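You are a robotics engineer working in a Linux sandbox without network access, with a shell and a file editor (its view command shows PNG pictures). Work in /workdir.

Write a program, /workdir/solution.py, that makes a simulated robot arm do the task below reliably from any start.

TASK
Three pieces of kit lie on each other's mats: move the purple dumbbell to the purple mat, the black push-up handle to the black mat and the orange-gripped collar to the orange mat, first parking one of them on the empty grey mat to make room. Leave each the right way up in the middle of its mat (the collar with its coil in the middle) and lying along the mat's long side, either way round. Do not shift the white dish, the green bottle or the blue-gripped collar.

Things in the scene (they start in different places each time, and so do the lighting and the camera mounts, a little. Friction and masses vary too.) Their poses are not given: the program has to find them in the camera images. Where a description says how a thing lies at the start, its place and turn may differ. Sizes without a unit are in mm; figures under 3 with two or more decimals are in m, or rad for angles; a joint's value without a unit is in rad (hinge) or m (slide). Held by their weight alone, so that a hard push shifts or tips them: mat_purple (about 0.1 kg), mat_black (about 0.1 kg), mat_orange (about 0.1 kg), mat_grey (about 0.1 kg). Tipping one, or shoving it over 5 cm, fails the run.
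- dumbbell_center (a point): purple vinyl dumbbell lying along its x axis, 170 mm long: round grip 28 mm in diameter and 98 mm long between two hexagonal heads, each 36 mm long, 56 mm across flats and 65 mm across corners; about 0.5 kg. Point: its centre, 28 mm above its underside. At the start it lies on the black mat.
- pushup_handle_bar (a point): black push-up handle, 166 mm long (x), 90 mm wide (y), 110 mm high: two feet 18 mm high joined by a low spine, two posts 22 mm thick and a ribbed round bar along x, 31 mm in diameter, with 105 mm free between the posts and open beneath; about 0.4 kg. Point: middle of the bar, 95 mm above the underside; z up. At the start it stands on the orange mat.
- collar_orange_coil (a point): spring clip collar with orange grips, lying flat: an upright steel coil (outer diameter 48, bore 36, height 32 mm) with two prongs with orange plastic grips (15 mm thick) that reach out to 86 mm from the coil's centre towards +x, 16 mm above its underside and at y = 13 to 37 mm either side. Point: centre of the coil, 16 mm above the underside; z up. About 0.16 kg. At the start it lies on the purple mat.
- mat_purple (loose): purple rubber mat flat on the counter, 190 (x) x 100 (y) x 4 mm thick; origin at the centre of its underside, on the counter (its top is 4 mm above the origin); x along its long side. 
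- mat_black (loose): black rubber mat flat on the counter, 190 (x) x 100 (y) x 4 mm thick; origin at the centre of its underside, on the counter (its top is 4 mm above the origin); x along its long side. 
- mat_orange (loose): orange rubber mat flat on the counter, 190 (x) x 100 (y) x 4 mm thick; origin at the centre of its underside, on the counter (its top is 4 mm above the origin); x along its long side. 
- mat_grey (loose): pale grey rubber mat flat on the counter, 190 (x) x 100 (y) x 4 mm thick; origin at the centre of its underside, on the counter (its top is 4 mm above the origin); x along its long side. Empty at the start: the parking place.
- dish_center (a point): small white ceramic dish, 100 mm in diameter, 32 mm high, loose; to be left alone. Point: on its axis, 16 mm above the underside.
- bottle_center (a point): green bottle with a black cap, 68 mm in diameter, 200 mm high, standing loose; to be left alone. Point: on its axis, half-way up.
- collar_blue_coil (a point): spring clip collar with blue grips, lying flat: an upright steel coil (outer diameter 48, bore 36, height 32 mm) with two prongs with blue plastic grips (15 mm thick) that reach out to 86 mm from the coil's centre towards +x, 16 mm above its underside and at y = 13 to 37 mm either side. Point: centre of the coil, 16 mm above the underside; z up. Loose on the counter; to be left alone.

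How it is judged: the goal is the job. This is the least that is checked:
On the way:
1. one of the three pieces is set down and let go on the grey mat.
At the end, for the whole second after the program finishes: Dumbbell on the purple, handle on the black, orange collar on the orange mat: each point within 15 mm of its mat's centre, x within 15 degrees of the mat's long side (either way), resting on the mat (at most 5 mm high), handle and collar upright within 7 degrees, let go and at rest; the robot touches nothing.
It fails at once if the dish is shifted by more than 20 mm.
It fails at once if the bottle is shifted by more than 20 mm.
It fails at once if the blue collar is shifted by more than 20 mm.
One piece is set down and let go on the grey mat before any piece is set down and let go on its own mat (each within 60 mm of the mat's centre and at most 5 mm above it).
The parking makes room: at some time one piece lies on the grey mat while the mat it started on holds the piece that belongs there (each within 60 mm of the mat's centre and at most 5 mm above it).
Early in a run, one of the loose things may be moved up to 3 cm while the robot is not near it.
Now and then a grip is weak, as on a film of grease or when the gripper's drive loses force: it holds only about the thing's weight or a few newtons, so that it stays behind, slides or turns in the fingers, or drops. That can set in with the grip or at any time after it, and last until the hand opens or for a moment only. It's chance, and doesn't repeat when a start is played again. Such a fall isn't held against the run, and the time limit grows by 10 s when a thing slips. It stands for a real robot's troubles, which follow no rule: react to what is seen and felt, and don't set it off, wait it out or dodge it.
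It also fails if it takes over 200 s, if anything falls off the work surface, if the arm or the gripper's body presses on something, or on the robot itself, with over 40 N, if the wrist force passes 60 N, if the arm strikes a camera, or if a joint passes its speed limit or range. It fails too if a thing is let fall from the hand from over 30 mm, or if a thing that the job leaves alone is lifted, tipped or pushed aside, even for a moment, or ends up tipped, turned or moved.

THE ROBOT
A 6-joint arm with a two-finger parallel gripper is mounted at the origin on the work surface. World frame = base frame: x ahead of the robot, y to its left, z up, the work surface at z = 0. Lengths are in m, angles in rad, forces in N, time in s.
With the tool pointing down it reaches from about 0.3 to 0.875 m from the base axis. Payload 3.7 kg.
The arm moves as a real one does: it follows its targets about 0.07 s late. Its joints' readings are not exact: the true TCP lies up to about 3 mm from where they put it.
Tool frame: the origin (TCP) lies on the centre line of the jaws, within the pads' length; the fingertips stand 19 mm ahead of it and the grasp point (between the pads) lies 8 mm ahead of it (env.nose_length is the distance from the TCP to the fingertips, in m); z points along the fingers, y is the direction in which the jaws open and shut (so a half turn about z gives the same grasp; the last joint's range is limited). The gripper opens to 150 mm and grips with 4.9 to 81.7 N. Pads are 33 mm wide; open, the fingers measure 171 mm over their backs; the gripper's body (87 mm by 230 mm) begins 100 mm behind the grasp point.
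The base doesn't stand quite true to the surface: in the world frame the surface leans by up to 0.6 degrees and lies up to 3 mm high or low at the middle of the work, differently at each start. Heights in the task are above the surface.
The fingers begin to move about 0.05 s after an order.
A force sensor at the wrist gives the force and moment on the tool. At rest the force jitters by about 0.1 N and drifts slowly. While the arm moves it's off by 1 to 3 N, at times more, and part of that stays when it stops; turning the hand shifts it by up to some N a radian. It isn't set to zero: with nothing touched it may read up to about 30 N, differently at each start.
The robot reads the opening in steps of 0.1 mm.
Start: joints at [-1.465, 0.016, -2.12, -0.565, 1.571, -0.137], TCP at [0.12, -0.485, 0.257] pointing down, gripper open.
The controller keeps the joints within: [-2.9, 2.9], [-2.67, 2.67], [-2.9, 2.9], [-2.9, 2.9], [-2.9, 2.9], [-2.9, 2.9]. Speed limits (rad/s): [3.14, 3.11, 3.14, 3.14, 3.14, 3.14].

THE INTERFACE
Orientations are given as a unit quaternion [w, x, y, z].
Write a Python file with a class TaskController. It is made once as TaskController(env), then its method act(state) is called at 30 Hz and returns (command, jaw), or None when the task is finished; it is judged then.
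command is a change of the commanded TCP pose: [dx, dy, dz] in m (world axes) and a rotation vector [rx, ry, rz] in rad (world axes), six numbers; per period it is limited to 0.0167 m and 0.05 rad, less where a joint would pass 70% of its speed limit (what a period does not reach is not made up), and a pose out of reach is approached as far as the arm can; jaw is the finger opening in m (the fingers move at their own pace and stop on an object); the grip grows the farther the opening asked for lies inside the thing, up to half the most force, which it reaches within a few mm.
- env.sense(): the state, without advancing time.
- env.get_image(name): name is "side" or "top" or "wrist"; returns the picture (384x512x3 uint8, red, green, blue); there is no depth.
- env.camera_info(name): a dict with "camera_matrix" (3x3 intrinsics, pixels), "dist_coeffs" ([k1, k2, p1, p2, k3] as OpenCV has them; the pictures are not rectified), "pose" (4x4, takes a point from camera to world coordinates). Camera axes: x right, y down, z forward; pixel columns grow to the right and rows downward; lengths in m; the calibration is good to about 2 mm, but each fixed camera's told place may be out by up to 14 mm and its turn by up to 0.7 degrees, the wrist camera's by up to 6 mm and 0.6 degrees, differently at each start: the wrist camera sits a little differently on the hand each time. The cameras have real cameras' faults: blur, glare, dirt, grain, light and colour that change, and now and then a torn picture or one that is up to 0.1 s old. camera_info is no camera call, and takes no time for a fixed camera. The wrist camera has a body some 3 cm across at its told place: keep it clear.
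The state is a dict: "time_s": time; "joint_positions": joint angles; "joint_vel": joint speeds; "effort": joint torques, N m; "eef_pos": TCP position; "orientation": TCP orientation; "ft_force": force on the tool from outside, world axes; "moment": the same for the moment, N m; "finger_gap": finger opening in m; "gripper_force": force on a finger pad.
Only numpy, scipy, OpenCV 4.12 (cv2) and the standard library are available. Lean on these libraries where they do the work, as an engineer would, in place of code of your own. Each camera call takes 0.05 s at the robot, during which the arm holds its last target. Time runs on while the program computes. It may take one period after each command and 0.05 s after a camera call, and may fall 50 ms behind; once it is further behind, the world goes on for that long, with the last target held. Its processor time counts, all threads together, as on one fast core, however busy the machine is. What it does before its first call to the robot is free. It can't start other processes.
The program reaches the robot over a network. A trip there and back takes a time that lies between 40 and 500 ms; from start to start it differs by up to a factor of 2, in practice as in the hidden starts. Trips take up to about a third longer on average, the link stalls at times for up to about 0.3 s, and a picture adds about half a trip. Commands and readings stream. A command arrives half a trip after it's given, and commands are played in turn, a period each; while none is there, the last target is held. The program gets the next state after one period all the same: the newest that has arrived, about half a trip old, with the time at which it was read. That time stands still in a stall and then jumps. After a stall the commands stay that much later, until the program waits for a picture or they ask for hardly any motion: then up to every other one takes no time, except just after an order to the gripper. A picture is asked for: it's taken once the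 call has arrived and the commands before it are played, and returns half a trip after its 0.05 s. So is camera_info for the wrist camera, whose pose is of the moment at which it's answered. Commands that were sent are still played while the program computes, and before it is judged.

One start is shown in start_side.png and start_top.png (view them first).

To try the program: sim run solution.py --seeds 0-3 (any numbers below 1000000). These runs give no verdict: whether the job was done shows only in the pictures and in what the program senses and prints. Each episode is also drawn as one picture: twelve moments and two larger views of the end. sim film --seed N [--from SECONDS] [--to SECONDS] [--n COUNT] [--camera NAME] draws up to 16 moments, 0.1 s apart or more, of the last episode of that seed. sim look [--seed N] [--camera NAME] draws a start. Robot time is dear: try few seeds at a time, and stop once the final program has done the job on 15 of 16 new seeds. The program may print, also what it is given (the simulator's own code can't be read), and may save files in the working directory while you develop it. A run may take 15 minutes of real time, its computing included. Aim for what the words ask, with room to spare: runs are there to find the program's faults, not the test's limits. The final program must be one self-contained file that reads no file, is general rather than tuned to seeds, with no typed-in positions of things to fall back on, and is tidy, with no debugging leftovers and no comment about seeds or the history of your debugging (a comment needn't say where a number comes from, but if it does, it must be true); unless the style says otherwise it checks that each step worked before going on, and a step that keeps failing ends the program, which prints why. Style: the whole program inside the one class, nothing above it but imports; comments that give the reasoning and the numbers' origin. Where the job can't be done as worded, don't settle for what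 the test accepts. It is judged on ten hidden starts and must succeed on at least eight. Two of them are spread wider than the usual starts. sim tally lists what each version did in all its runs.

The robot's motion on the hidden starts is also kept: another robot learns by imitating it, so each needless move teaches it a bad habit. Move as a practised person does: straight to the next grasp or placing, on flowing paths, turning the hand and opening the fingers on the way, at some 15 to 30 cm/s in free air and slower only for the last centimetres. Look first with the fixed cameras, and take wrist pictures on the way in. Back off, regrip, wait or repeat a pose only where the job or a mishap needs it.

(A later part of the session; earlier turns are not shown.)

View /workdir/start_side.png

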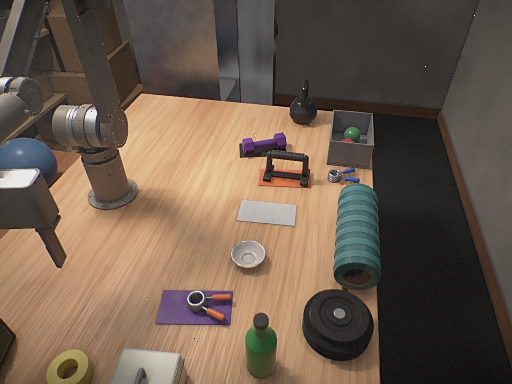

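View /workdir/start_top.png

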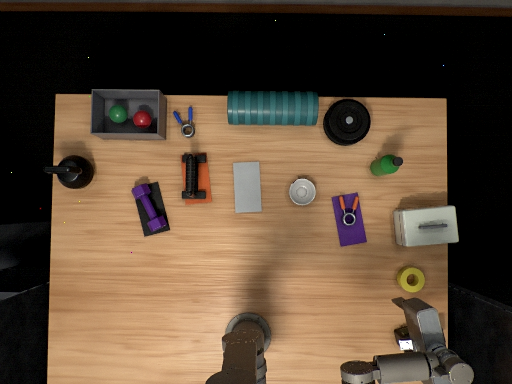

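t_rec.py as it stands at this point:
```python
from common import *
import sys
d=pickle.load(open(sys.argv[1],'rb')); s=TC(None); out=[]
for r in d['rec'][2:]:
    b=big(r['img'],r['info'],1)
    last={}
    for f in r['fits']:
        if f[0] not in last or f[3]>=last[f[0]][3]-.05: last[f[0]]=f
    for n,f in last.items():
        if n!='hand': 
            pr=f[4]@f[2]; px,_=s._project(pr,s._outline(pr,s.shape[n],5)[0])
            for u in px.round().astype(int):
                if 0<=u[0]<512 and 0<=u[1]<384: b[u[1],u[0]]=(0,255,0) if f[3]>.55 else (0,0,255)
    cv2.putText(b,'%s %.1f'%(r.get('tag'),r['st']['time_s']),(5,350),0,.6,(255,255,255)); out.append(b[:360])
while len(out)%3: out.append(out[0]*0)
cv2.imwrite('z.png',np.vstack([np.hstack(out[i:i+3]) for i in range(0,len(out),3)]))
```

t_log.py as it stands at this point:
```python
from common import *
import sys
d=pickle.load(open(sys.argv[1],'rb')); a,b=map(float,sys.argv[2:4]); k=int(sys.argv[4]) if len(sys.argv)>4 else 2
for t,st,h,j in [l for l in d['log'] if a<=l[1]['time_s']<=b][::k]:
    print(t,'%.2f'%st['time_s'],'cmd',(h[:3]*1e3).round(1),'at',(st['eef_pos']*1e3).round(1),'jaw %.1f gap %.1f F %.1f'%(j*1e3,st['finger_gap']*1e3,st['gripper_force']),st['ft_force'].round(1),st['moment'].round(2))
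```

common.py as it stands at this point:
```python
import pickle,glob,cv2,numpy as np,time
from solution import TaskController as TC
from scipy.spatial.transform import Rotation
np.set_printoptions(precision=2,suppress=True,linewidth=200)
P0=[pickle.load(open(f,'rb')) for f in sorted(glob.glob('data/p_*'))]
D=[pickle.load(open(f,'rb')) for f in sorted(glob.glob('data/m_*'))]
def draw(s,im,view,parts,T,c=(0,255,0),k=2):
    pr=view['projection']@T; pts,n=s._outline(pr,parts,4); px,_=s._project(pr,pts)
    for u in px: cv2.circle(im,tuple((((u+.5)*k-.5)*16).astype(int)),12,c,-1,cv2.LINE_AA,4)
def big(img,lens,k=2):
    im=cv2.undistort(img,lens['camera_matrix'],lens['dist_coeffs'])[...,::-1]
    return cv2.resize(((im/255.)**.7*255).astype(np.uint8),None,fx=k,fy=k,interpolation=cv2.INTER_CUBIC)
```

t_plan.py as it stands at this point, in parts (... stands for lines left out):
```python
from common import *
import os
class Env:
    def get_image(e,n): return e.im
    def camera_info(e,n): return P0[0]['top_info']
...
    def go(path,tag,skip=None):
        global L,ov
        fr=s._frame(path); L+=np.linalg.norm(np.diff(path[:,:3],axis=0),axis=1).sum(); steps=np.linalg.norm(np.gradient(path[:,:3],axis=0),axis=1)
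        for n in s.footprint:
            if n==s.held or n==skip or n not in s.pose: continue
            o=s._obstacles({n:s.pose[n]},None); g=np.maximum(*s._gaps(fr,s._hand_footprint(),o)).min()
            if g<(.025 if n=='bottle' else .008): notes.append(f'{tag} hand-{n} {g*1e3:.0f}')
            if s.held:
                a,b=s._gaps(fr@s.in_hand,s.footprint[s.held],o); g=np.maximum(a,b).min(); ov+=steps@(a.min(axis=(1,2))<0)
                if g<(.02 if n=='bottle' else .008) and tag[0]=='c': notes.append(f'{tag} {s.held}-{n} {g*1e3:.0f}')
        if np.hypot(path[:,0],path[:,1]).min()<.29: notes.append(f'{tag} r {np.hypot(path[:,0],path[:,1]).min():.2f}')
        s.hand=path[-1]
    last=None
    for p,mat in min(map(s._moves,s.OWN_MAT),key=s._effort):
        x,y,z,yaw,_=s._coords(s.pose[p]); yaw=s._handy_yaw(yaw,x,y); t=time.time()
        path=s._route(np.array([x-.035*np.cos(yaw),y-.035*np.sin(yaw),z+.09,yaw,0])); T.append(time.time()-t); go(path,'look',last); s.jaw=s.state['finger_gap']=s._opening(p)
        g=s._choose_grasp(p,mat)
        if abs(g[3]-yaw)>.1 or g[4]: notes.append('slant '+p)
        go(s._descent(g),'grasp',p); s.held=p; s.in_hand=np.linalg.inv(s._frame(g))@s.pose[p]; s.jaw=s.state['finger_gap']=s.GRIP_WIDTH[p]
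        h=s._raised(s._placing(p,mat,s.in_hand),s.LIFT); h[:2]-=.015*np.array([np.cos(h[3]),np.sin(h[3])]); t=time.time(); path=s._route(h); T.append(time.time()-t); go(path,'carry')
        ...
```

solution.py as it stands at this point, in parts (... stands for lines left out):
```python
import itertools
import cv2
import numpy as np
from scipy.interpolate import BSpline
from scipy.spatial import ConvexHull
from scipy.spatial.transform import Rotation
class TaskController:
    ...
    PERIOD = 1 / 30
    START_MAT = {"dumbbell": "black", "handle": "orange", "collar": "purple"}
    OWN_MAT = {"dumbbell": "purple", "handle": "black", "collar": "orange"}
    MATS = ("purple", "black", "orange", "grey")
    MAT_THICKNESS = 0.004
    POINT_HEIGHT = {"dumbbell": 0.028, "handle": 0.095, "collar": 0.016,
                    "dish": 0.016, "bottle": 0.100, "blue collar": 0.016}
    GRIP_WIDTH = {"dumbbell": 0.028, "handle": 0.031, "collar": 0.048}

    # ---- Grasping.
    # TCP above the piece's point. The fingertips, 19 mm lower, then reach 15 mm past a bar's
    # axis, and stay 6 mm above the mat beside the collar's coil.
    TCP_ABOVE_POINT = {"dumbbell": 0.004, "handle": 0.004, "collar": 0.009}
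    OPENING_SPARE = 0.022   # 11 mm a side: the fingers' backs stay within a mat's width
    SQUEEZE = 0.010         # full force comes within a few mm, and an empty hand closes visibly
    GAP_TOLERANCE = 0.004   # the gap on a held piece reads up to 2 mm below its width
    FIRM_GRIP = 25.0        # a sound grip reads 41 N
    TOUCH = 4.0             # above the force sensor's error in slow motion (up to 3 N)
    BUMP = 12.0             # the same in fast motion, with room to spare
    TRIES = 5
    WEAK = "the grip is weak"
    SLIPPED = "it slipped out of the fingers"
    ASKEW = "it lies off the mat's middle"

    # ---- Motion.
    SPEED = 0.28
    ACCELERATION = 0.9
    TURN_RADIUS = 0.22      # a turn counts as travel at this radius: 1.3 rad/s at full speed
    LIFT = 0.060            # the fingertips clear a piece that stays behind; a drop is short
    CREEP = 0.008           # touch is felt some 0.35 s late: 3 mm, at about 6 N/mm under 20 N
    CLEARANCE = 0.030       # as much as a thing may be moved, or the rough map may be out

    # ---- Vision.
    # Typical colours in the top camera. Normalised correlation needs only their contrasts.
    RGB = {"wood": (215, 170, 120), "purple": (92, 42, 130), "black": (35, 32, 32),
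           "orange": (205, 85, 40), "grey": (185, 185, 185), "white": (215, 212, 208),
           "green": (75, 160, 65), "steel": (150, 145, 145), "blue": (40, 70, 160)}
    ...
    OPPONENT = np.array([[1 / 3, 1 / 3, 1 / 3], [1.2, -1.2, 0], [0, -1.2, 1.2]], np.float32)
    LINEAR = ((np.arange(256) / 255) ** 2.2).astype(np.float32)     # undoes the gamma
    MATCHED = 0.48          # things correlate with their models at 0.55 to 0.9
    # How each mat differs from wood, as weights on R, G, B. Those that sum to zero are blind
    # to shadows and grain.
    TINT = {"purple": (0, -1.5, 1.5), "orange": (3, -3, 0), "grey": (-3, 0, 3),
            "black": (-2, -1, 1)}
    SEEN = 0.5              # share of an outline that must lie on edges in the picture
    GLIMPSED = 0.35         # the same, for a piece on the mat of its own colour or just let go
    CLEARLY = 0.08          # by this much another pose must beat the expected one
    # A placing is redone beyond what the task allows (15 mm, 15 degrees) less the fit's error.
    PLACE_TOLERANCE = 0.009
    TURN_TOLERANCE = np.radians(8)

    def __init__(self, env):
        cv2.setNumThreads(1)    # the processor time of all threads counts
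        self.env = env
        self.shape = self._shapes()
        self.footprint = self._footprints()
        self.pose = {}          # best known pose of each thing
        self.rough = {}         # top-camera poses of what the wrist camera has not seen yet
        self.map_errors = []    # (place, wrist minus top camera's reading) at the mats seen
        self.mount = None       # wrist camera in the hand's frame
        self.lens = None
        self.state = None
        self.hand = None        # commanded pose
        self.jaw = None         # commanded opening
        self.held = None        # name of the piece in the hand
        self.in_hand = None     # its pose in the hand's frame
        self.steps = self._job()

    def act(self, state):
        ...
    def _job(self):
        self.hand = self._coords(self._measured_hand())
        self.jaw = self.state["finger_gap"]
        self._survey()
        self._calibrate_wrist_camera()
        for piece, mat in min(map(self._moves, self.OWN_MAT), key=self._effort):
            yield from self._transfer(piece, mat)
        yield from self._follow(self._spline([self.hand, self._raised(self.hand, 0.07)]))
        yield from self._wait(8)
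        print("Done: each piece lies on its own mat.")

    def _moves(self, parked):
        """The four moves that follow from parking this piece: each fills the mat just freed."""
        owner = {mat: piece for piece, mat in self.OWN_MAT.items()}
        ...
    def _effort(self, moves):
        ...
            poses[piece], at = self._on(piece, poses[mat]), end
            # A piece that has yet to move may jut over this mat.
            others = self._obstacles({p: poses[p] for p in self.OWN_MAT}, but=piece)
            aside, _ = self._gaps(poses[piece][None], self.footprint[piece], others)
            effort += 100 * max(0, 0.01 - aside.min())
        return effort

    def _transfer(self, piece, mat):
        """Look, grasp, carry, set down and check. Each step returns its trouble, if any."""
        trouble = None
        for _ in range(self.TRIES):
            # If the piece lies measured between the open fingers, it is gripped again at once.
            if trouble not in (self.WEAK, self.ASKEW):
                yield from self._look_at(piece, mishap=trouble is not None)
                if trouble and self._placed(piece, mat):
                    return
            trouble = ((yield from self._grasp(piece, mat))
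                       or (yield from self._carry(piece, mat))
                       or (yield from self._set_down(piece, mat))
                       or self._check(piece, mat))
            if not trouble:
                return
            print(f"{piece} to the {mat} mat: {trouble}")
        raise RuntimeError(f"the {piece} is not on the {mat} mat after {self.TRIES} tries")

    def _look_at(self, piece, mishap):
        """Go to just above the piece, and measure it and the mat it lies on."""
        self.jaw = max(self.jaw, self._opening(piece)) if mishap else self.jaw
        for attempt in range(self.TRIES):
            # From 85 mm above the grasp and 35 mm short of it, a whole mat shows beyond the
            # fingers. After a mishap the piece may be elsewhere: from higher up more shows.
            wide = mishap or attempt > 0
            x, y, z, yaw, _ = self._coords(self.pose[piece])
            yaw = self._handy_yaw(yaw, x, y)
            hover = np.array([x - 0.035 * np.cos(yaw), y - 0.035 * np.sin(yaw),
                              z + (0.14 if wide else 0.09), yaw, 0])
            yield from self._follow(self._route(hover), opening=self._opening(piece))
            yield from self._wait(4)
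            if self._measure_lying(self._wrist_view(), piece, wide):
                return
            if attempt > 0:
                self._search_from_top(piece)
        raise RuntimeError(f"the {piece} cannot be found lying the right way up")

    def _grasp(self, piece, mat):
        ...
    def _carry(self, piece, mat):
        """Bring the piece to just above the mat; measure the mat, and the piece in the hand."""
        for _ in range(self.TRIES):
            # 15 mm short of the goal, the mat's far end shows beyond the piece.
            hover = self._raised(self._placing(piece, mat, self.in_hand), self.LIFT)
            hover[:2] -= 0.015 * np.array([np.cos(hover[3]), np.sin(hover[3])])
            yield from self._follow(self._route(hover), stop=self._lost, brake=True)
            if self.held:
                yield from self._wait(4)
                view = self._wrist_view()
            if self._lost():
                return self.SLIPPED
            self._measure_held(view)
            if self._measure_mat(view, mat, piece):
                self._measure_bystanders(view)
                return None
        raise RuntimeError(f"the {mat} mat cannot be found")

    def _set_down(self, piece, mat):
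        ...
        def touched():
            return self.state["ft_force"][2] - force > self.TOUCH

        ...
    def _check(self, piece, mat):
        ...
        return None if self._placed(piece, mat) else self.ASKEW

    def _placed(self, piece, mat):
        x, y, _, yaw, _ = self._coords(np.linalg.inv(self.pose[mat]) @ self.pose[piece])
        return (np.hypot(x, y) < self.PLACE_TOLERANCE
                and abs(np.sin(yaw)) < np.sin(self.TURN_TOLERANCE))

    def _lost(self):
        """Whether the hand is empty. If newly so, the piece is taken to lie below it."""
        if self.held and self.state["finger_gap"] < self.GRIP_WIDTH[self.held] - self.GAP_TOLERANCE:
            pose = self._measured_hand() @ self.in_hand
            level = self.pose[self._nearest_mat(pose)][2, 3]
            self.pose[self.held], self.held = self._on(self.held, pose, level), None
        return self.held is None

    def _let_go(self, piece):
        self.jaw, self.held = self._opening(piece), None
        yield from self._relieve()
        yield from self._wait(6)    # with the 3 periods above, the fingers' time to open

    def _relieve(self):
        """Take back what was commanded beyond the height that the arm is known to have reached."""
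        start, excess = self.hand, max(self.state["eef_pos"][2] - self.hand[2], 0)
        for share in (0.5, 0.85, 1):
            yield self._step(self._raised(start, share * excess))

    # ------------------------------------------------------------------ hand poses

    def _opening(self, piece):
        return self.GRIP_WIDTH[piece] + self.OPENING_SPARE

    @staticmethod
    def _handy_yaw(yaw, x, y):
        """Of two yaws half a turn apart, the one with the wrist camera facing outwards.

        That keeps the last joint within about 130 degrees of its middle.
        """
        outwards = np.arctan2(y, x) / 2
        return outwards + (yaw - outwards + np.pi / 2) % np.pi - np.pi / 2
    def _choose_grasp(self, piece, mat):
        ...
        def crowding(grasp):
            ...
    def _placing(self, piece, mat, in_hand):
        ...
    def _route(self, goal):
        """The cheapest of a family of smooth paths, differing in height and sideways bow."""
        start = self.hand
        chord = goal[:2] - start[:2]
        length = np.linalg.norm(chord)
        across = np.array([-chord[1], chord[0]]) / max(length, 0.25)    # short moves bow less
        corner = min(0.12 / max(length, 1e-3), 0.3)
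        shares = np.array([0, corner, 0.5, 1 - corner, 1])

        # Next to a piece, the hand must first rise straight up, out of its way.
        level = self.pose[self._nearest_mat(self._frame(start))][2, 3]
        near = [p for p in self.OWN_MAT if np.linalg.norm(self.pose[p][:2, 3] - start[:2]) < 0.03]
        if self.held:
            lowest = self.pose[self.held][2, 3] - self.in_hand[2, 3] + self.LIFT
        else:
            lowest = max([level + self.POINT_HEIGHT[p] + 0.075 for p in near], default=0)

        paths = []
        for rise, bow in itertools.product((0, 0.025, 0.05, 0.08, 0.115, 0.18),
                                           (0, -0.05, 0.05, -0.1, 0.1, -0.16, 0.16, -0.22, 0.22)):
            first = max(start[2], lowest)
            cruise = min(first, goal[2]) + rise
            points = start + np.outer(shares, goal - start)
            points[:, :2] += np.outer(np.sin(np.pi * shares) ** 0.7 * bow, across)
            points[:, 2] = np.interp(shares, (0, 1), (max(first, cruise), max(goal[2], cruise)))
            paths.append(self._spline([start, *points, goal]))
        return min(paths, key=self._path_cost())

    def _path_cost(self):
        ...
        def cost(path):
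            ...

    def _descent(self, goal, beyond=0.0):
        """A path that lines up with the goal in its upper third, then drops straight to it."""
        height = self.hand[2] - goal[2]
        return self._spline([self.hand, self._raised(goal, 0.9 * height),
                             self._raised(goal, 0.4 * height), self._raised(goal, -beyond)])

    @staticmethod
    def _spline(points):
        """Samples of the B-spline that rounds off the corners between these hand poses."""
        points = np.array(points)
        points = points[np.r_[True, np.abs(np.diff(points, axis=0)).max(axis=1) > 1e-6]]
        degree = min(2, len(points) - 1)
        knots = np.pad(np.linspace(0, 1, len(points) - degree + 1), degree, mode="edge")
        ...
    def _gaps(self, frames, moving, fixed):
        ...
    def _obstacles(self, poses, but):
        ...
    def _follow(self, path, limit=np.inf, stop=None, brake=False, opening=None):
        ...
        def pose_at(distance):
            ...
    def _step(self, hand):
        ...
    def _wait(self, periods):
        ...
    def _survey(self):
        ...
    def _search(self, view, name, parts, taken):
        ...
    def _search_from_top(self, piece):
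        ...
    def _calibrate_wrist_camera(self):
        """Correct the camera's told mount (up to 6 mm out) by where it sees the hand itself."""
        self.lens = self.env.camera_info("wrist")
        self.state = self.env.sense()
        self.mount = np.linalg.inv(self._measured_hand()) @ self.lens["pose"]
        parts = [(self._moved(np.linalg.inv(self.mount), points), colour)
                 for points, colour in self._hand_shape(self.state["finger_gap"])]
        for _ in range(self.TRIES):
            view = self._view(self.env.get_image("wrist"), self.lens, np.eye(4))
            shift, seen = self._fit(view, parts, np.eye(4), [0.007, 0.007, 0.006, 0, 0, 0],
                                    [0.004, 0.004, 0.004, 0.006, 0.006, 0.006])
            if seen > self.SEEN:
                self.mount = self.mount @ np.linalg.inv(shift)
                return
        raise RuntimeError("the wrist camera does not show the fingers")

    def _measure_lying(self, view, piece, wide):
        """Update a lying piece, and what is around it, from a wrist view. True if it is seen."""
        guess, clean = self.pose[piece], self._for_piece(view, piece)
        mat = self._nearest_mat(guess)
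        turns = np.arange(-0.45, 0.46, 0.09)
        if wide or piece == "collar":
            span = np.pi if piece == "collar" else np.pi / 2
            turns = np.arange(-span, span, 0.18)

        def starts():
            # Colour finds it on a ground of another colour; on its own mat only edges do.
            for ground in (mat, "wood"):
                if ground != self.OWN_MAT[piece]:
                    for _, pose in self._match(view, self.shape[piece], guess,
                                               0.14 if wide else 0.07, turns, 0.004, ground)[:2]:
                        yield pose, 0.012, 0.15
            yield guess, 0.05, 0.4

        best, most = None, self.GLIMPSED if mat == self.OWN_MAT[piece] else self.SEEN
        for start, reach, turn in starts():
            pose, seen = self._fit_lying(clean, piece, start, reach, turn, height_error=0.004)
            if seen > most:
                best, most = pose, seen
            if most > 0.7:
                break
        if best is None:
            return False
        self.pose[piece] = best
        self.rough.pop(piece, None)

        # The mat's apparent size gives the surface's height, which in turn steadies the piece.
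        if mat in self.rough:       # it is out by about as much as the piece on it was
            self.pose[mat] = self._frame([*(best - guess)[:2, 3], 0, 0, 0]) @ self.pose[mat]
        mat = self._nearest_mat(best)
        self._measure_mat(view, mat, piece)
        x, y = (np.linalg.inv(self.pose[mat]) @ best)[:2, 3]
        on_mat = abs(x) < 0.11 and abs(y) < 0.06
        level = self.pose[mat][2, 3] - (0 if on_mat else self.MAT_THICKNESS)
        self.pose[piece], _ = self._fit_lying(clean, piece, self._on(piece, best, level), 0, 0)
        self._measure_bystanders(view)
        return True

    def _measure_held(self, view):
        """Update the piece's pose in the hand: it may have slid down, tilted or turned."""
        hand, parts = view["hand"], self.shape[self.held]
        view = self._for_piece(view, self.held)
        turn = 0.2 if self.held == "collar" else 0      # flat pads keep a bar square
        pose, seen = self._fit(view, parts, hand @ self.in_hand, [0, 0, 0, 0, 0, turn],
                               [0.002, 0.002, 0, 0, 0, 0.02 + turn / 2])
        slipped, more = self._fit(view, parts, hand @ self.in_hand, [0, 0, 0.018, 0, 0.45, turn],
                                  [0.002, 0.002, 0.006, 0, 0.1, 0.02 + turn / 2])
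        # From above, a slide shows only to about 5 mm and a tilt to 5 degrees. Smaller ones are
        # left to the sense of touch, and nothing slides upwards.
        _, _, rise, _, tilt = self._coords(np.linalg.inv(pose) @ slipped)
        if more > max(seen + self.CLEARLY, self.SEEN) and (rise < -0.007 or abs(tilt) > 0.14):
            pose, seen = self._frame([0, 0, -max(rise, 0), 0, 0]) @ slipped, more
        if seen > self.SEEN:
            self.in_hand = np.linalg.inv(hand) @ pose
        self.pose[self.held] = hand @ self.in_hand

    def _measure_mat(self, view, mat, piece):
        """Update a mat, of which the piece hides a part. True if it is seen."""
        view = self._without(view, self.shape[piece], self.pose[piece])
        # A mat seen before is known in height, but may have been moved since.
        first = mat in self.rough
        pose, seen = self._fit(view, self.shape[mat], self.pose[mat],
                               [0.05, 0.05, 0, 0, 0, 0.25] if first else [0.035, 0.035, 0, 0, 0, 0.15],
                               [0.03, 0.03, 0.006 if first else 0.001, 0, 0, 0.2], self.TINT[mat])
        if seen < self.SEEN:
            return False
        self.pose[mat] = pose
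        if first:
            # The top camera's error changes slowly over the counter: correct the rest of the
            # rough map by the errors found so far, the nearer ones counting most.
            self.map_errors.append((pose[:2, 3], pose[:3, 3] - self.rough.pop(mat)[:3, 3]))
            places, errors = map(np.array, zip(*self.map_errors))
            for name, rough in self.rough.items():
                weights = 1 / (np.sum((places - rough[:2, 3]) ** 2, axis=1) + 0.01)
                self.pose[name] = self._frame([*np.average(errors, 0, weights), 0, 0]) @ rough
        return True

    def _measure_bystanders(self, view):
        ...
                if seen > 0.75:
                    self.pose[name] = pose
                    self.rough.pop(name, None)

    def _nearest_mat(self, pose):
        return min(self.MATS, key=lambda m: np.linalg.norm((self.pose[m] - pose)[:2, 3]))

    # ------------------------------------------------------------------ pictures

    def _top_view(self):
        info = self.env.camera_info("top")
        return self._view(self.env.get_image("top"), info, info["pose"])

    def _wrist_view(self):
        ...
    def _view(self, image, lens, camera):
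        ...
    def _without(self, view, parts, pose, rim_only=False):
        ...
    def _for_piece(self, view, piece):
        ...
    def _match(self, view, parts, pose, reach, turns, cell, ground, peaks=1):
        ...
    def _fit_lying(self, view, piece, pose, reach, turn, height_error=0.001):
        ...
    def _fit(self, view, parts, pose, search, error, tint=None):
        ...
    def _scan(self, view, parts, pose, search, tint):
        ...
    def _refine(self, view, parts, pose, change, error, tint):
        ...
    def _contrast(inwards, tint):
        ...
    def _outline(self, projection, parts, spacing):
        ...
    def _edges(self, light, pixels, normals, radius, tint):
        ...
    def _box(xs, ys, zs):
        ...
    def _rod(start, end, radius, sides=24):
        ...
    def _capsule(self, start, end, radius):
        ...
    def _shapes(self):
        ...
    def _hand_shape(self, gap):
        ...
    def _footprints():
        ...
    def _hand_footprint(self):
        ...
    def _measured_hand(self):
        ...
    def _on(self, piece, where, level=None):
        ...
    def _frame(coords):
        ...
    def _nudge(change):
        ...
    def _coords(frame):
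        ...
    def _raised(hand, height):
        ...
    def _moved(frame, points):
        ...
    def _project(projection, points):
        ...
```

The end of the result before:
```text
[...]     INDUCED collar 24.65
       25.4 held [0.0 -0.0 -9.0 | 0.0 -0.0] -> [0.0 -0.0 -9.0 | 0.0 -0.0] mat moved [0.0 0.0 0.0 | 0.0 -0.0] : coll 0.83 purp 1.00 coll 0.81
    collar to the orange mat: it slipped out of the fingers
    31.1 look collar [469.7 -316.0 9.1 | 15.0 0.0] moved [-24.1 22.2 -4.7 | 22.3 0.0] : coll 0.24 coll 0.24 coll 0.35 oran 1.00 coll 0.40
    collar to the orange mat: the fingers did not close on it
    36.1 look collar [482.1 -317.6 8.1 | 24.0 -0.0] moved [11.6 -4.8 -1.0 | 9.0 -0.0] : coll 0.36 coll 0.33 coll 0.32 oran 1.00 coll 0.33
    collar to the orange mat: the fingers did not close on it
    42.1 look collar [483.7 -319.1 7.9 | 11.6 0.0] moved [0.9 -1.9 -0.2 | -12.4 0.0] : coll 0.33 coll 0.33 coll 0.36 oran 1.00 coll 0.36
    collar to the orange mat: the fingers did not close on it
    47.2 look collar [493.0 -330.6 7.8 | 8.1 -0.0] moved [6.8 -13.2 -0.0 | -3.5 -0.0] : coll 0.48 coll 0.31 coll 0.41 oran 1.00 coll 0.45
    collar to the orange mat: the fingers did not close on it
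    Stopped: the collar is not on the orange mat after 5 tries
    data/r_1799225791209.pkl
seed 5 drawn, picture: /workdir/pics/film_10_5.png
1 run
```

```bash
cd /workdir; python3 t_rec.py data/r_1799225791209.pkl; python3 t_log.py data/r_1799225791209.pkl 24.5 25.6
```

View /workdir/z.png

View /workdir/pics/film_10_5.png

```text
carry 24.52 cmd [ 512.4 -259.7  107.8] at [ 538.8 -127.6  109.1] jaw 38.0 gap 48.1 F 40.8 [  0.9 -11.8  -4.8] [-0.8  -0.13  0.21]
carry 24.62 cmd [ 508.  -277.8  107.8] at [ 534.6 -152.9  109.2] jaw 38.0 gap 48.1 F 40.8 [  1.1 -12.   -4.3] [-0.79 -0.09  0.22]
carry 24.68 cmd [ 503.4 -295.9  107.8] at [ 531.7 -168.9  109.2] jaw 38.0 gap 48.1 F 40.8 [  1.5 -11.1  -4.4] [-0.77 -0.1   0.2 ]
carry 24.73 cmd [ 498.5 -313.8  107.8] at [ 528.5 -184.9  109.2] jaw 38.0 gap 48.1 F 40.8 [  1.1 -11.7  -4.9] [-0.79 -0.09  0.21]
carry 24.80 cmd [ 493.3 -331.7  107.8] at [ 524.8 -203.1  109.2] jaw 38.0 gap 48.1 F 40.8 [  1.  -11.6  -4.5] [-0.78 -0.1   0.2 ]
carry 24.87 cmd [ 487.7 -349.5  107.8] at [ 520.9 -221.3  109.2] jaw 38.0 gap 48.1 F 40.8 [  1.3 -12.4  -3.9] [-0.78 -0.1   0.2 ]
carry 24.95 cmd [ 481.5 -367.   107.8] at [ 515.9 -244.   109.2] jaw 38.0 gap 48.1 F 40.8 [  1.7 -11.1  -2.9] [-0.77 -0.11  0.2 ]
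carry 25.01 cmd [ 474.8 -384.4  107.5] at [ 512.2 -259.9  109.2] jaw 38.0 gap 48.1 F 40.8 [  0.8 -11.4  -3.6] [-0.77 -0.09  0.2 ]
carry 25.08 cmd [ 468.2 -401.   105.7] at [ 507.3 -280.2  109.2] jaw 38.0 gap 49.2 F 0.0 [  1.3 -11.5  -2.5] [-0.77 -0.08  0.19]
carry 25.15 cmd [ 462.7 -415.3  101.8] at [ 502.9 -298.4  109.6] jaw 38.0 gap 51.3 F 0.0 [  1. -13.  -2.] [-0.81 -0.1   0.19]
carry 25.17 cmd [ 458.8 -425.1   95.5] at [ 501.8 -303.   109.7] jaw 38.0 gap 51.5 F 0.0 [  1.5 -12.8  -2.4] [-0.78 -0.11  0.17]
carry 25.23 cmd [ 457.2 -429.3   88.8] at [ 496.9 -321.   109.8] jaw 38.0 gap 51.6 F 0.0 [  1.1 -11.9  -1.7] [-0.78 -0.08  0.18]
carry 25.34 cmd [ 456.8 -430.2   83.4] at [ 488.  -349.9  109.8] jaw 38.0 gap 40.9 F 0.0 [  1.2 -11.6  -1.5] [-0.77 -0.08  0.16]
look 25.42 cmd [ 456.8 -430.1   83. ] at [ 481.  -369.7  109.8] jaw 70.0 gap 38.6 F 0.0 [  0.7 -10.6  -1.2] [-0.78 -0.11  0.18]
look 25.48 cmd [ 456.8 -429.    83.9] at [ 475.3 -384.9  109.6] jaw 70.0 gap 38.2 F 0.0 [  1.1 -11.9  -1.4] [-0.77 -0.07  0.19]
look 25.55 cmd [ 456.8 -425.8   86.3] at [ 468.2 -403.8  108. ] jaw 70.0 gap 38.1 F 0.0 [  0.9 -11.6  -1.6] [-0.86 -0.05  0.18]
```

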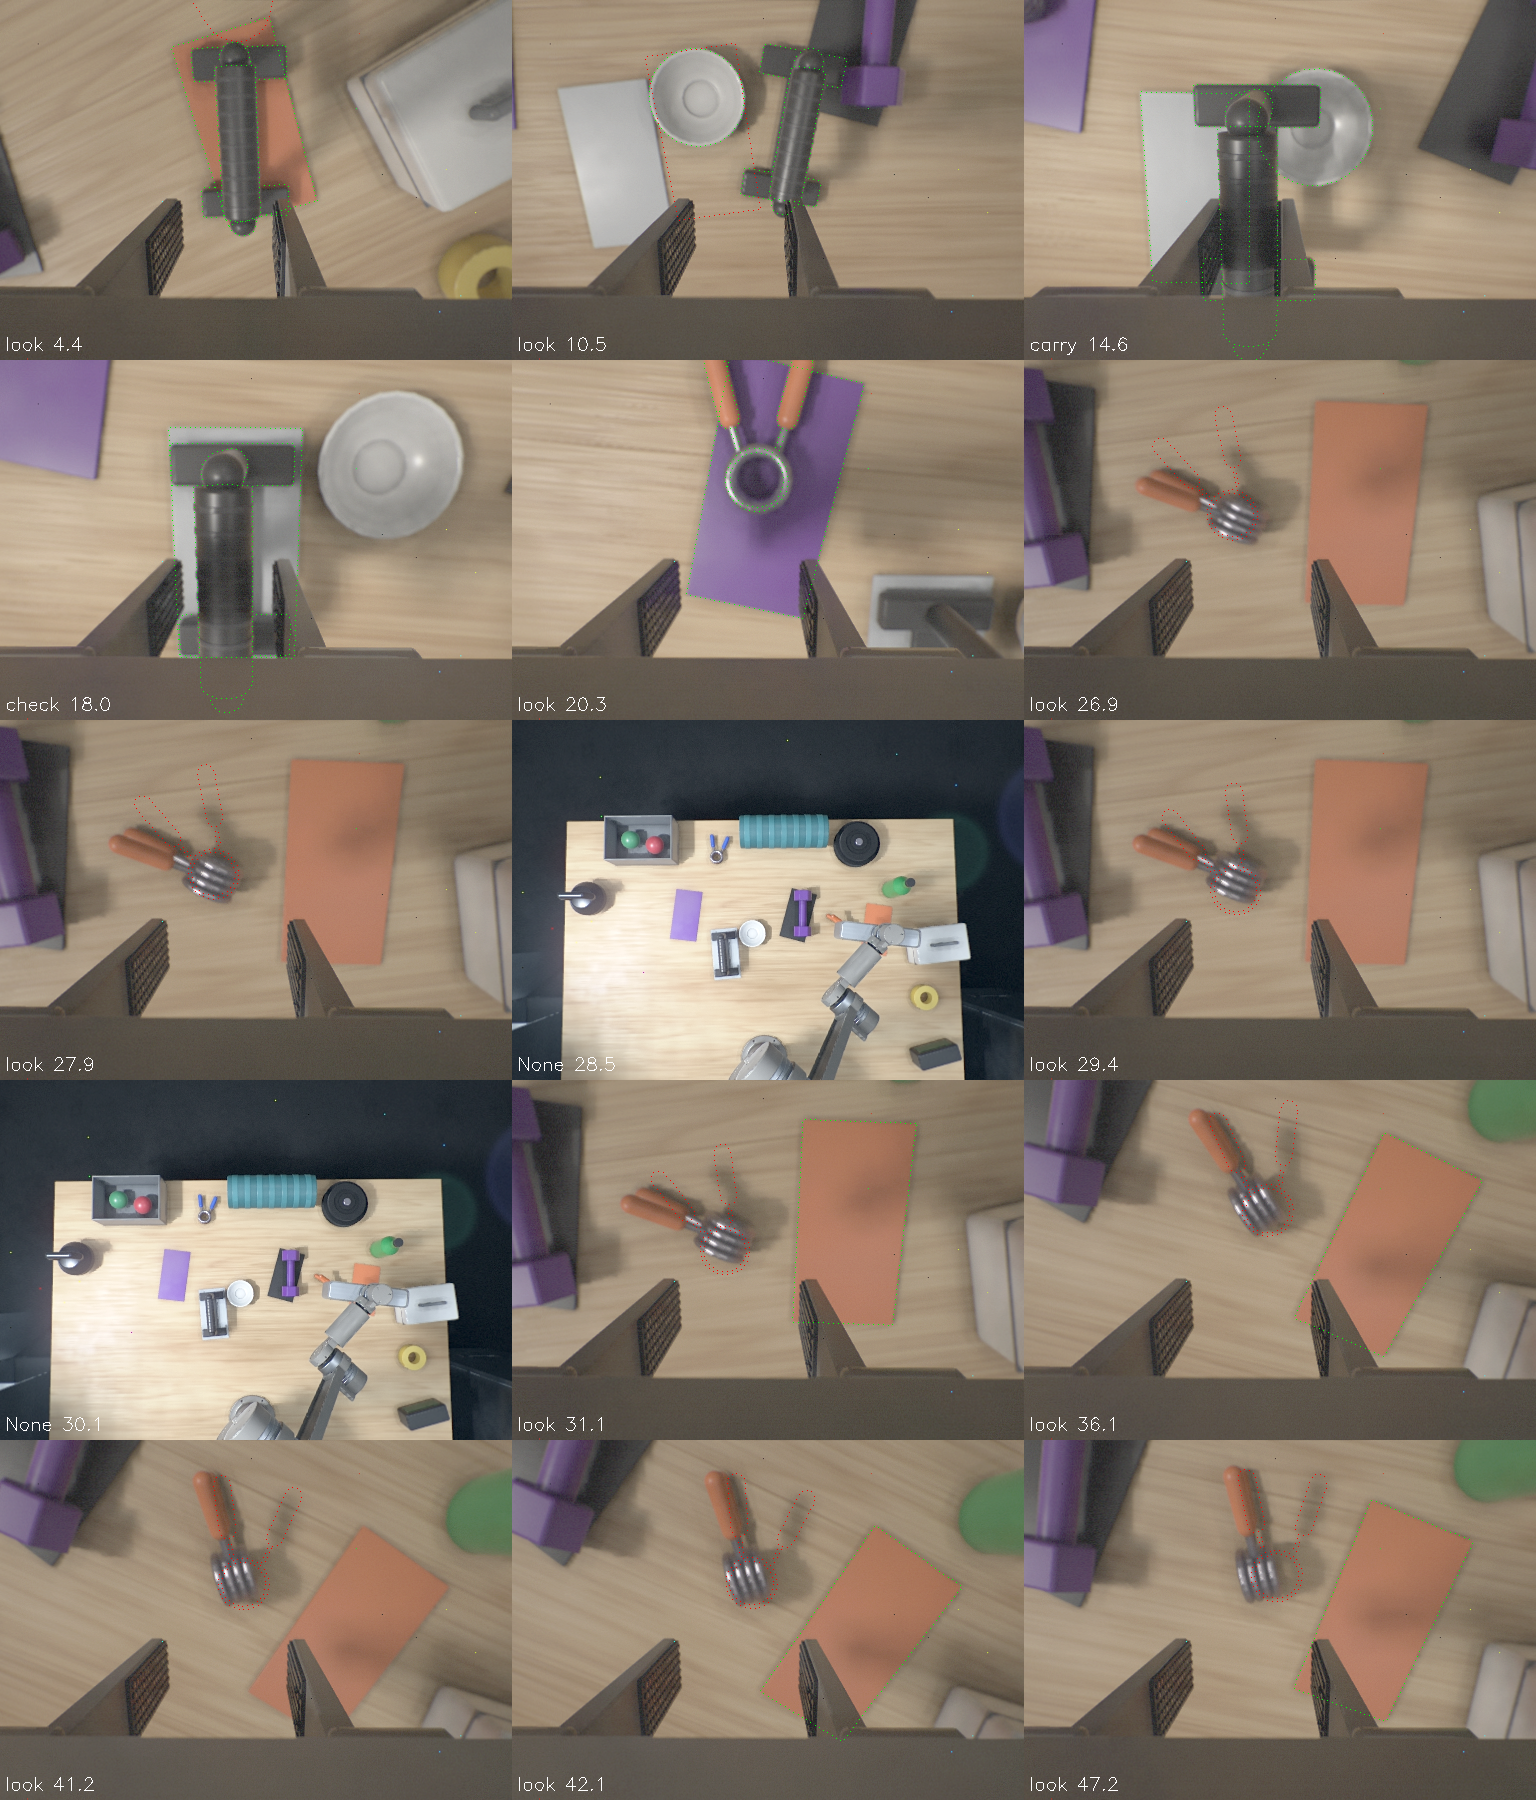

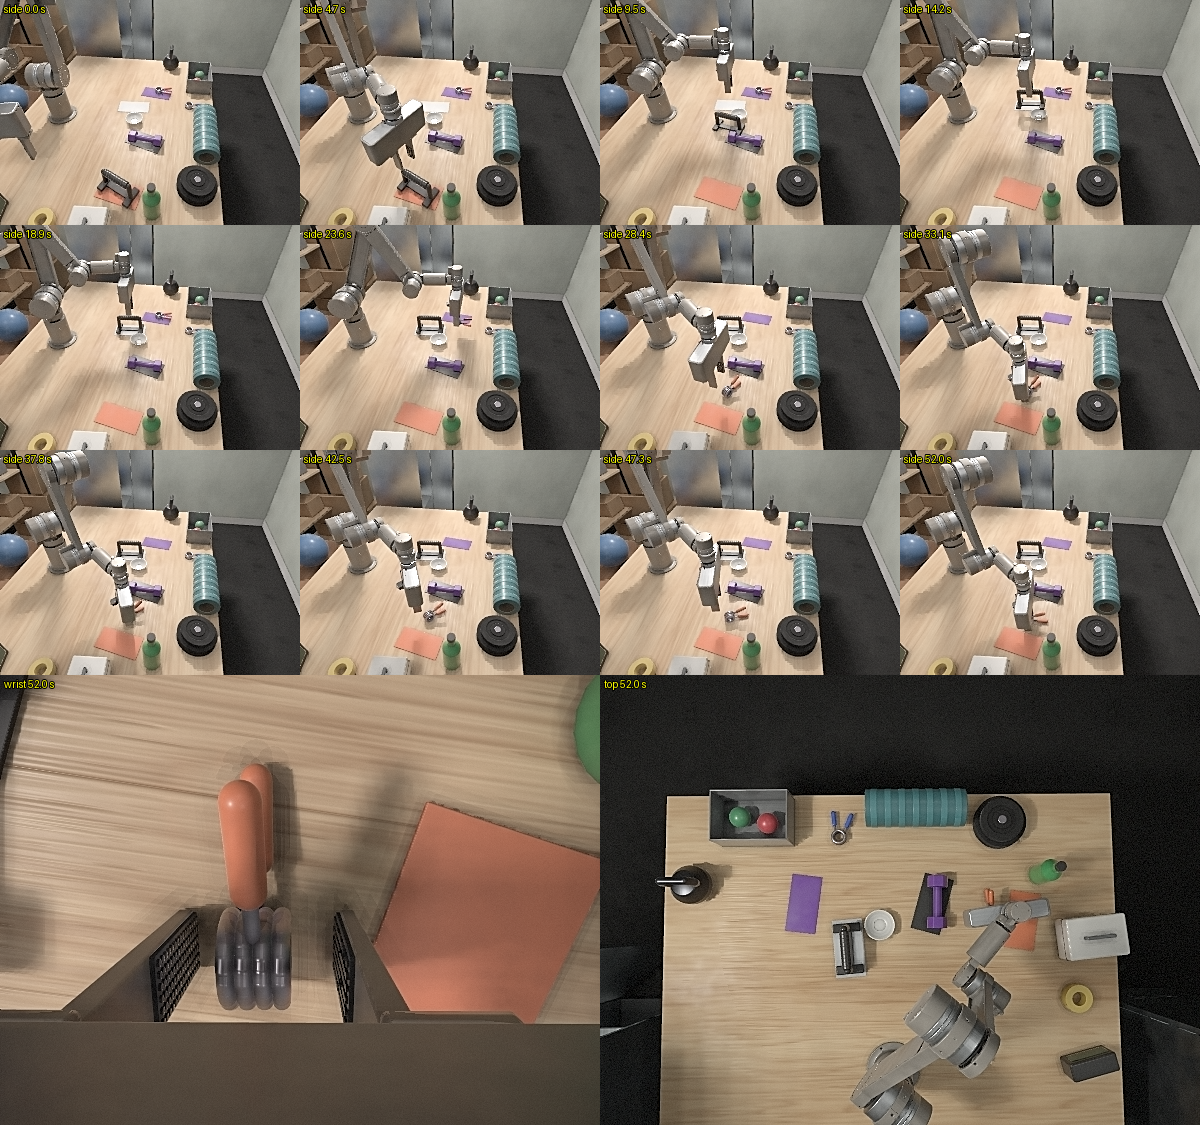

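```bash
cd /workdir; cat > t_tear.py <<'E'
from common import *
I=[]
for f in sorted(glob.glob('data/r_*')): I+=[(f[-10:-4]+r['cam']+str(i),r['img']) for i,r in enumerate(pickle.load(open(f,'rb'))['rec'])]
for d in D: I+=[(p[0],p[2]) for p in d['pics']]
for p in P0: I+=[(n,im) for n in('top','side','wrist') for im in p[n]]
I+=[(f,cv2.imread(f)[...,::-1]) for f in glob.glob('looks/*')]
R=[]
for n,im in I:
    g=cv2.blur(im.astype(np.float32),(5,1)); d=np.abs(np.diff(g,axis=0)).mean((1,2)); e=d[2:-2]/(np.maximum(d[:-4],d[4:])+.3); e2=d[1:-1]/(np.maximum(d[:-2],d[2:])+.3)
    R.append((e2.max(),int(e2.argmax())+1,n,im))
R.sort(key=lambda r:-r[0]); print(len(R),[(round(float(r[0]),2),r[1],r[2]) for r in R[:12]])
cv2.imwrite('z.png',np.vstack([np.hstack([r[3][...,::-1] for r in R[k:k+3]]) for k in(0,3)]))
E
python3 t_tear.py
```

View /workdir/z.png

```text
254 [(8.42, 96, 'looks/top_41.png'), (3.82, 98, '237723top0'), (3.52, 97, 'looks/top_39.png'), (3.44, 223, 'side'), (3.3, 308, '238269wrist12'), (3.21, 99, 'looks/top_45.png'), (3.16, 138, 'top'), (3.13, 138, '033031top0'), (3.13, 138, 'top'), (3.13, 103, 'looks/top_19.png'), (3.11, 95, 'looks/top_87.png'), (2.96, 297, 'hover_collar')]
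```

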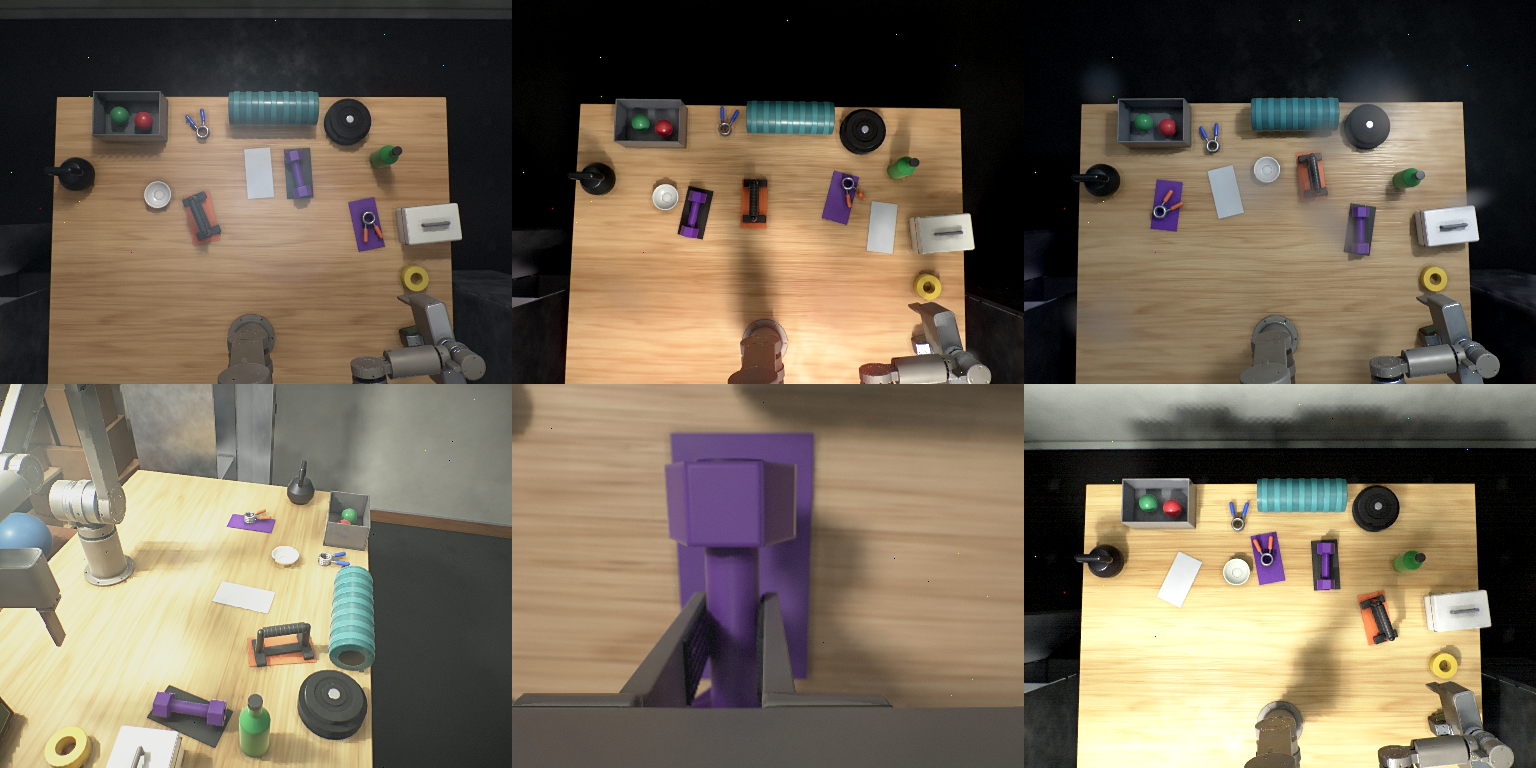

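```bash
cd /workdir; python3 - <<'E'
s=open('solution.py').read()
def rep(a,b,n=1):
    global s
    assert s.count(a)==n,(a,s.count(a)); s=s.replace(a,b)
def between(a,b,new):
    global s
    i=s.index(a); j=s.index(b,i); s=s[:i]+new+s[j:]
between("    OPENING_SPARE =","    SQUEEZE =",'''    # At least 11 mm to spare each side; down at the mat, the fingers stay within its width.
    OPENING = {"dumbbell": 0.056, "handle": 0.071, "collar": 0.070}
''')
between("    def _opening(","    @staticmethod\n    def _handy_yaw","")
s=s.replace("self._opening(piece)","self.OPENING[piece]")
rep('''        self.jaw = max(self.jaw, self.OPENING[piece]) if mishap else self.jaw
        for attempt in range(self.TRIES):
''','''        if mishap:
            self.jaw = self.OPENING[piece]
        for attempt in range(3):
''')
rep("            if attempt > 0:\n                self._search","            if attempt == 1:\n                self._search")
between("    LIFT = ","    CREEP",'''    # Carrying height: the fingertips clear a piece that stays behind, and a drop is short.
    LIFT = {"dumbbell": 0.060, "handle": 0.060, "collar": 0.045}
''')
rep("CREEP = 0.008           # touch is felt some 0.35 s late: 3 mm, at about 6 N/mm under 20 N","CREEP = 0.007           # touch is felt some 0.4 s late: 3 mm, or 18 N at the arm's 6 N/mm")
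rep('''    BUMP = 12.0             # the same in fast motion, with room to spare
''','''    BUMP = 15.0             # enough to turn a tilted piece level in the fingers
''')
rep('''        for _ in range(self.TRIES):
            # 15 mm short of the goal, the mat's far end shows beyond the piece.
            hover = self._raised(self._placing(piece, mat, self.in_hand), self.LIFT)
''','''        for higher in (0, 0.04, 0.08):
            # 15 mm short of the goal, the mat's far end shows beyond the piece.
            hover = self._raised(self._placing(piece, mat, self.in_hand), self.LIFT[piece] + higher)
''')
rep("lowest = self.pose[self.held][2, 3] - self.in_hand[2, 3] + self.LIFT","lowest = level + self.POINT_HEIGHT[self.held] - self.in_hand[2, 3] + self.LIFT[self.held]")
rep('''            return self.state["ft_force"][2] - force > self.TOUCH
''','''            # Well above the mat, a light touch is one end of a tilted piece: press it level.
            early = self.state["eef_pos"][2] > goal[2] + 0.006
            return self.state["ft_force"][2] - force > (self.BUMP if early else self.TOUCH)
''')
between("        # From above, a slide shows","    def _measure_mat",'''        if seen > self.SEEN:
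            self.in_hand = np.linalg.inv(hand) @ pose
        self.pose[self.held] = hand @ self.in_hand
        # From above, a slide shows only to about 5 mm: a smaller one is left to the sense of
        # touch. A tilt is not aimed for, as the mat will turn the piece level.
        x, y, z, yaw, _ = self._coords(slipped)
        if more > max(seen + self.CLEARLY, self.SEEN) and z < self.pose[self.held][2, 3] - 0.007:
            self.in_hand = np.linalg.inv(hand) @ self._frame([x, y, z, yaw, 0])
            self.pose[self.held] = slipped

''')
between("        best, most = None,","    def _measure_held",'''        best, most = None, 0
        for start, reach, turn in starts():
            pose, seen = self._fit_lying(clean, piece, start, reach, turn, height_error=0.004)
            faint = piece == "handle" and self._lies_on(pose, "black")
            if seen > max(most, self.GLIMPSED if faint else self.SEEN):
                best, most = pose, seen
            if most > 0.7:
                break
        if best is None:
            return False
        if piece in self.rough and mat in self.rough:   # both are out by about as much
            self.pose[mat] = self._frame([*(best - guess)[:2, 3], 0, 0, 0]) @ self.pose[mat]
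        self.pose[piece] = best
        self.rough.pop(piece, None)

        # The mat's apparent size gives the surface's height, which in turn steadies the piece.
        mat = self._nearest_mat(best)
        if self._measure_mat(view, mat, piece):
            level = self.pose[mat][2, 3] - (0 if self._lies_on(best, mat) else self.MAT_THICKNESS)
            self.pose[piece], _ = self._fit_lying(clean, piece, self._on(piece, best, level), 0, 0)
        self._measure_bystanders(view)
        return True

''')
rep('''    # ------------------------------------------------------------------ pictures''','''    def _lies_on(self, pose, mat):
        x, y = (np.linalg.inv(self.pose[mat]) @ pose)[:2, 3]
        return abs(x) < 0.11 and abs(y) < 0.06      # its half sizes, and 10 to 15 mm of overhang

    # ------------------------------------------------------------------ pictures''')
rep("SEEN = 0.5              # share","SEEN = 0.55             # share")
rep("# the same, for a piece on the mat of its own colour or just let go","# the same, for a piece just let go, and for black on black")
between("    def _lost(","    def _let_go",'''    def _lost(self):
        """Whether the hand is empty. If newly so, the piece is taken to lie below it."""
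        piece = self.held
        if piece and self.state["finger_gap"] < self.GRIP_WIDTH[piece] - self.GAP_TOLERANCE:
            pose = self._measured_hand() @ self.in_hand
            pose = self._on(piece, pose, self.pose[self._nearest_mat(pose)][2, 3])
            if np.linalg.norm((pose - self.pose[piece])[:2, 3]) > 0.03:     # it fell on the way
                for other in self.done - {piece}:
                    discs = self._obstacles({other: self.pose[other]}, but=None)
                    if self._gaps(pose[None], self.footprint[piece], discs)[0].min() < 0.04:
                        self.struck.add(other)
            self.pose[piece], self.held = pose, None
        return self.held is None

''')
rep('''        self.steps = self._job()''','''        self.done = set()       # pieces on their own mats
        self.struck = set()     # those of them that a falling piece may have hit
        self.steps = self._job()''')
rep('''            yield from self._transfer(piece, mat)
        yield from self._follow(self._spline([self.hand, self._raised(self.hand, 0.07)]))
        yield from self._wait(8)
''','''            yield from self._transfer(piece, mat)
            if mat == self.OWN_MAT[piece]:
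                self.done.add(piece)
        while self.struck:
            piece = self.struck.pop()
            yield from self._transfer(piece, self.OWN_MAT[piece], trouble="it may have been hit")
        yield from self._follow(self._spline([self.hand, self._raised(self.hand, 0.07)]))
''')
rep('''    def _transfer(self, piece, mat):
        """Look, grasp, carry, set down and check. Each step returns its trouble, if any."""
        trouble = None
''','''    def _transfer(self, piece, mat, trouble=None):
        """Look, grasp, carry, set down and check. Each step returns its trouble, if any."""
''')
open('solution.py','w').write(s)
E
sed -i 's/s._opening(p)/s.OPENING[p]/g; s/s.LIFT)/s.LIFT[p])/' t_plan.py; python3 t_plan.py | grep -v 'grasp hand-handle 6; carry hand-handle 6$'
cat solution.py devtail.py droptail.py > drop.py; sim run drop.py --seeds 6-7
```

```text
10 down hand-bottle 17
36 grasp hand-handle 7; carry hand-handle 7
82 look hand-dish 5
84 look hand-bottle 20; slant collar; grasp hand-handle 6; grasp hand-bottle 11; carry hand-handle 6; carry hand-bottle 11; slant dumbbell; down hand-handle 5; down hand-bottle 17; look hand-handle 5; look hand-bottle 17
92 down hand-handle 6
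over 0.23596639266996067 len 4.522802497803973 plan t 0.014575258961745672
seed 6: ran (59.88 s, 1.64 s of it while the program computed)
  peaks (forces smoothed over 0.04 s; joint_speed as a share of its limit): {'wrist_N': 19.56, 'joint_speed': 0.31}
  printed:
    4.7 look dumbbell [583.4 -303.9 33.1 | -4.9 -0.0] moved [-4.3 6.4 1.1 | 0.3 -0.0] : dumb 0.79 blac 1.00 dumb 0.79 bott 0.88 dish 0.79
    INDUCED dumbbell 7.925
       9.1 held [0.0 0.0 -4.0 | 0.0 -0.0] -> [0.0 0.0 -4.0 | 0.0 -0.0] mat moved [0.0 0.0 0.0 | -0.0 -0.0] : 
    dumbbell to the grey mat: it slipped out of the fingers
    10.4 look dumbbell [609.5 28.6 26.1 | 3.2 0.0] moved [-16.2 -70.7 -5.8 | -2.4 0.0] : dumb 0.67 dumb 0.70 dumb 0.67 dumb 0.70 dumb 0.30 grey 1.00 dumb 0.59
       14.3 held [0.0 0.0 -4.0 | -0.0 0.0] -> [0.0 0.0 -4.0 | -0.0 0.0] mat moved [0.9 -0.1 0.7 | 0.0 0.0] : dumb 0.41 dumb 0.59 grey 1.00
       17.4 on grey [2.9 1.9 28.6 | 0.5 0.0] touch 1.0 peak 17 : grey 1.00 dumb 0.21 dumb 0.62
    19.8 look handle [400.8 287.3 100.3 | 10.2 -0.0] moved [-14.3 6.5 3.3 | -0.1 -0.0] : hand 0.80 oran 1.00 hand 0.80
    INDUCED handle 23.575
       24.4 held [0.0 0.0 -4.0 | 0.0 -0.0] -> [0.0 0.0 -4.0 | 0.0 -0.0] mat moved [0.0 0.0 0.0 | -0.0 -0.0] : hand 0.80 oran 1.00 hand 0.80
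    handle to the black mat: it slipped out of the fingers
    26.0 look handle [507.8 -163.7 94.7 | -0.5 0.0] moved [-6.9 31.7 -4.2 | 2.1 0.0] : hand 0.81 blac 1.00 hand 0.80 dish 1.00
       29.8 held [0.0 0.0 -4.0 | -0.0 0.0] -> [0.4 -0.0 -4.0 | -0.4 0.0] mat moved [1.0 -0.3 0.3 | -0.1 0.0] : hand 0.72 hand 0.81 blac 1.00 bott 0.73 dish 1.00
       32.9 on black [-0.7 -1.6 94.1 | 0.1 0.0] touch 0.0 peak 16 : blac 0.99 hand 0.61 hand 0.65
    36.9 look collar [475.8 459.8 21.8 | -159.3 0.0] moved [5.9 -8.5 1.4 | 2.9 0.0] : coll 0.97 purp 1.00 coll 0.97
    INDUCED collar 39.2833
       39.9 held [-0.0 0.0 -9.0 | -180.0 0.0] -> [-0.0 0.0 -9.0 | -180.0 0.0] mat moved [0.0 0.0 0.0 | -0.0 0.0] : coll 0.97 purp 1.00 coll 0.97
    collar to the orange mat: it slipped out of the fingers
    41.3 look collar [425.8 367.6 16.4 | -161.9 0.0] moved [-18.8 -36.5 -4.9 | 3.7 0.0] : coll 0.08 coll 0.05 coll 0.81 oran 0.98 coll 0.93
       45.1 held [-0.0 0.0 -9.0 | 180.0 0.0] -> [-0.6 0.2 -9.0 | -179.2 0.0] mat moved [-0.1 5.5 0.8 | -0.9 0.0] : coll 0.94 coll 0.93 oran 0.99
       47.9 on orange [1.9 -0.3 16.4 | -179.2 0.0] touch 0.3 peak 20 : oran 0.98 coll 0.92 coll 0.91
    50.2 look dumbbell [659.8 99.9 32.0 | 4.4 -0.0] moved [-0.5 -0.6 1.0 | -0.2 -0.0] : dumb 0.72 grey 1.00 dumb 0.71
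       54.7 held [0.0 -0.0 -4.0 | -0.0 -0.0] -> [0.8 0.5 -4.0 | 0.0 0.0] mat moved [0.0 0.4 -0.1 | 0.0 0.0] : dumb 0.68 dumb 0.77 purp 1.00
       57.6 on purple [0.4 0.1 28.1 | 0.3 0.0] touch 0.7 peak 18 : purp 0.99 dumb 0.62 dumb 0.62
    Done: each piece lies on its own mat.
    data/r_1799226187580.pkl
seed 7: ran (30.59 s, 1.45 s of it while the program computed)
  peaks (forces smoothed over 0.04 s; joint_speed as a share of its limit): {'wrist_N': 21.21, 'joint_speed': 0.37}
  printed:
    3.9 look collar [305.0 -368.3 15.6 | -4.4 0.0] moved [-7.3 1.2 -4.4 | 1.9 0.0] : coll 0.97 purp 1.00 coll 0.97
    INDUCED collar 8.2167
       9.1 held [0.0 0.0 -9.0 | 0.0 0.0] -> [0.0 0.0 -9.0 | 0.0 0.0] mat moved [0.0 0.0 0.0 | -0.0 -0.0] : coll 0.97 purp 1.00 coll 0.97
    collar to the grey mat: it slipped out of the fingers
    10.4 look collar [365.2 353.9 17.1 | 17.0 -0.0] moved [-19.8 114.3 0.8 | 12.6 -0.0] : coll 0.96 grey 1.00 coll 0.96
       14.4 held [0.0 0.0 -9.0 | 0.0 -0.0] -> [-0.0 0.5 -9.0 | -0.2 -0.0] mat moved [1.9 0.1 3.7 | 0.1 0.0] : coll 0.71 coll 0.93 grey 1.00
       17.6 on grey [3.1 -0.2 16.7 | -0.0 -0.0] touch -2.6 peak 21 : grey 1.00 coll 0.91 coll 0.91
    20.7 look dumbbell [624.8 1.9 33.2 | 11.3 -0.0] moved [6.4 -0.1 4.4 | 1.1 -0.0] : dumb 0.81 blac 1.00 dumb 0.80 dish 1.00
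    INDUCED dumbbell 24.2917
       25.5 held [-0.0 0.0 -4.0 | 0.0 -0.0] -> [-0.0 0.0 -4.0 | 0.0 -0.0] mat moved [0.0 0.0 0.0 | -0.0 0.0] : 
    dumbbell to the purple mat: it slipped out of the fingers
    Stopped: the dumbbell cannot be found lying the right way up
    data/r_1799226161892.pkl
seed 6 drawn, picture: /workdir/pics/film_12_6.png
seed 7 drawn, picture: /workdir/pics/film_12_7.png
2 run
```

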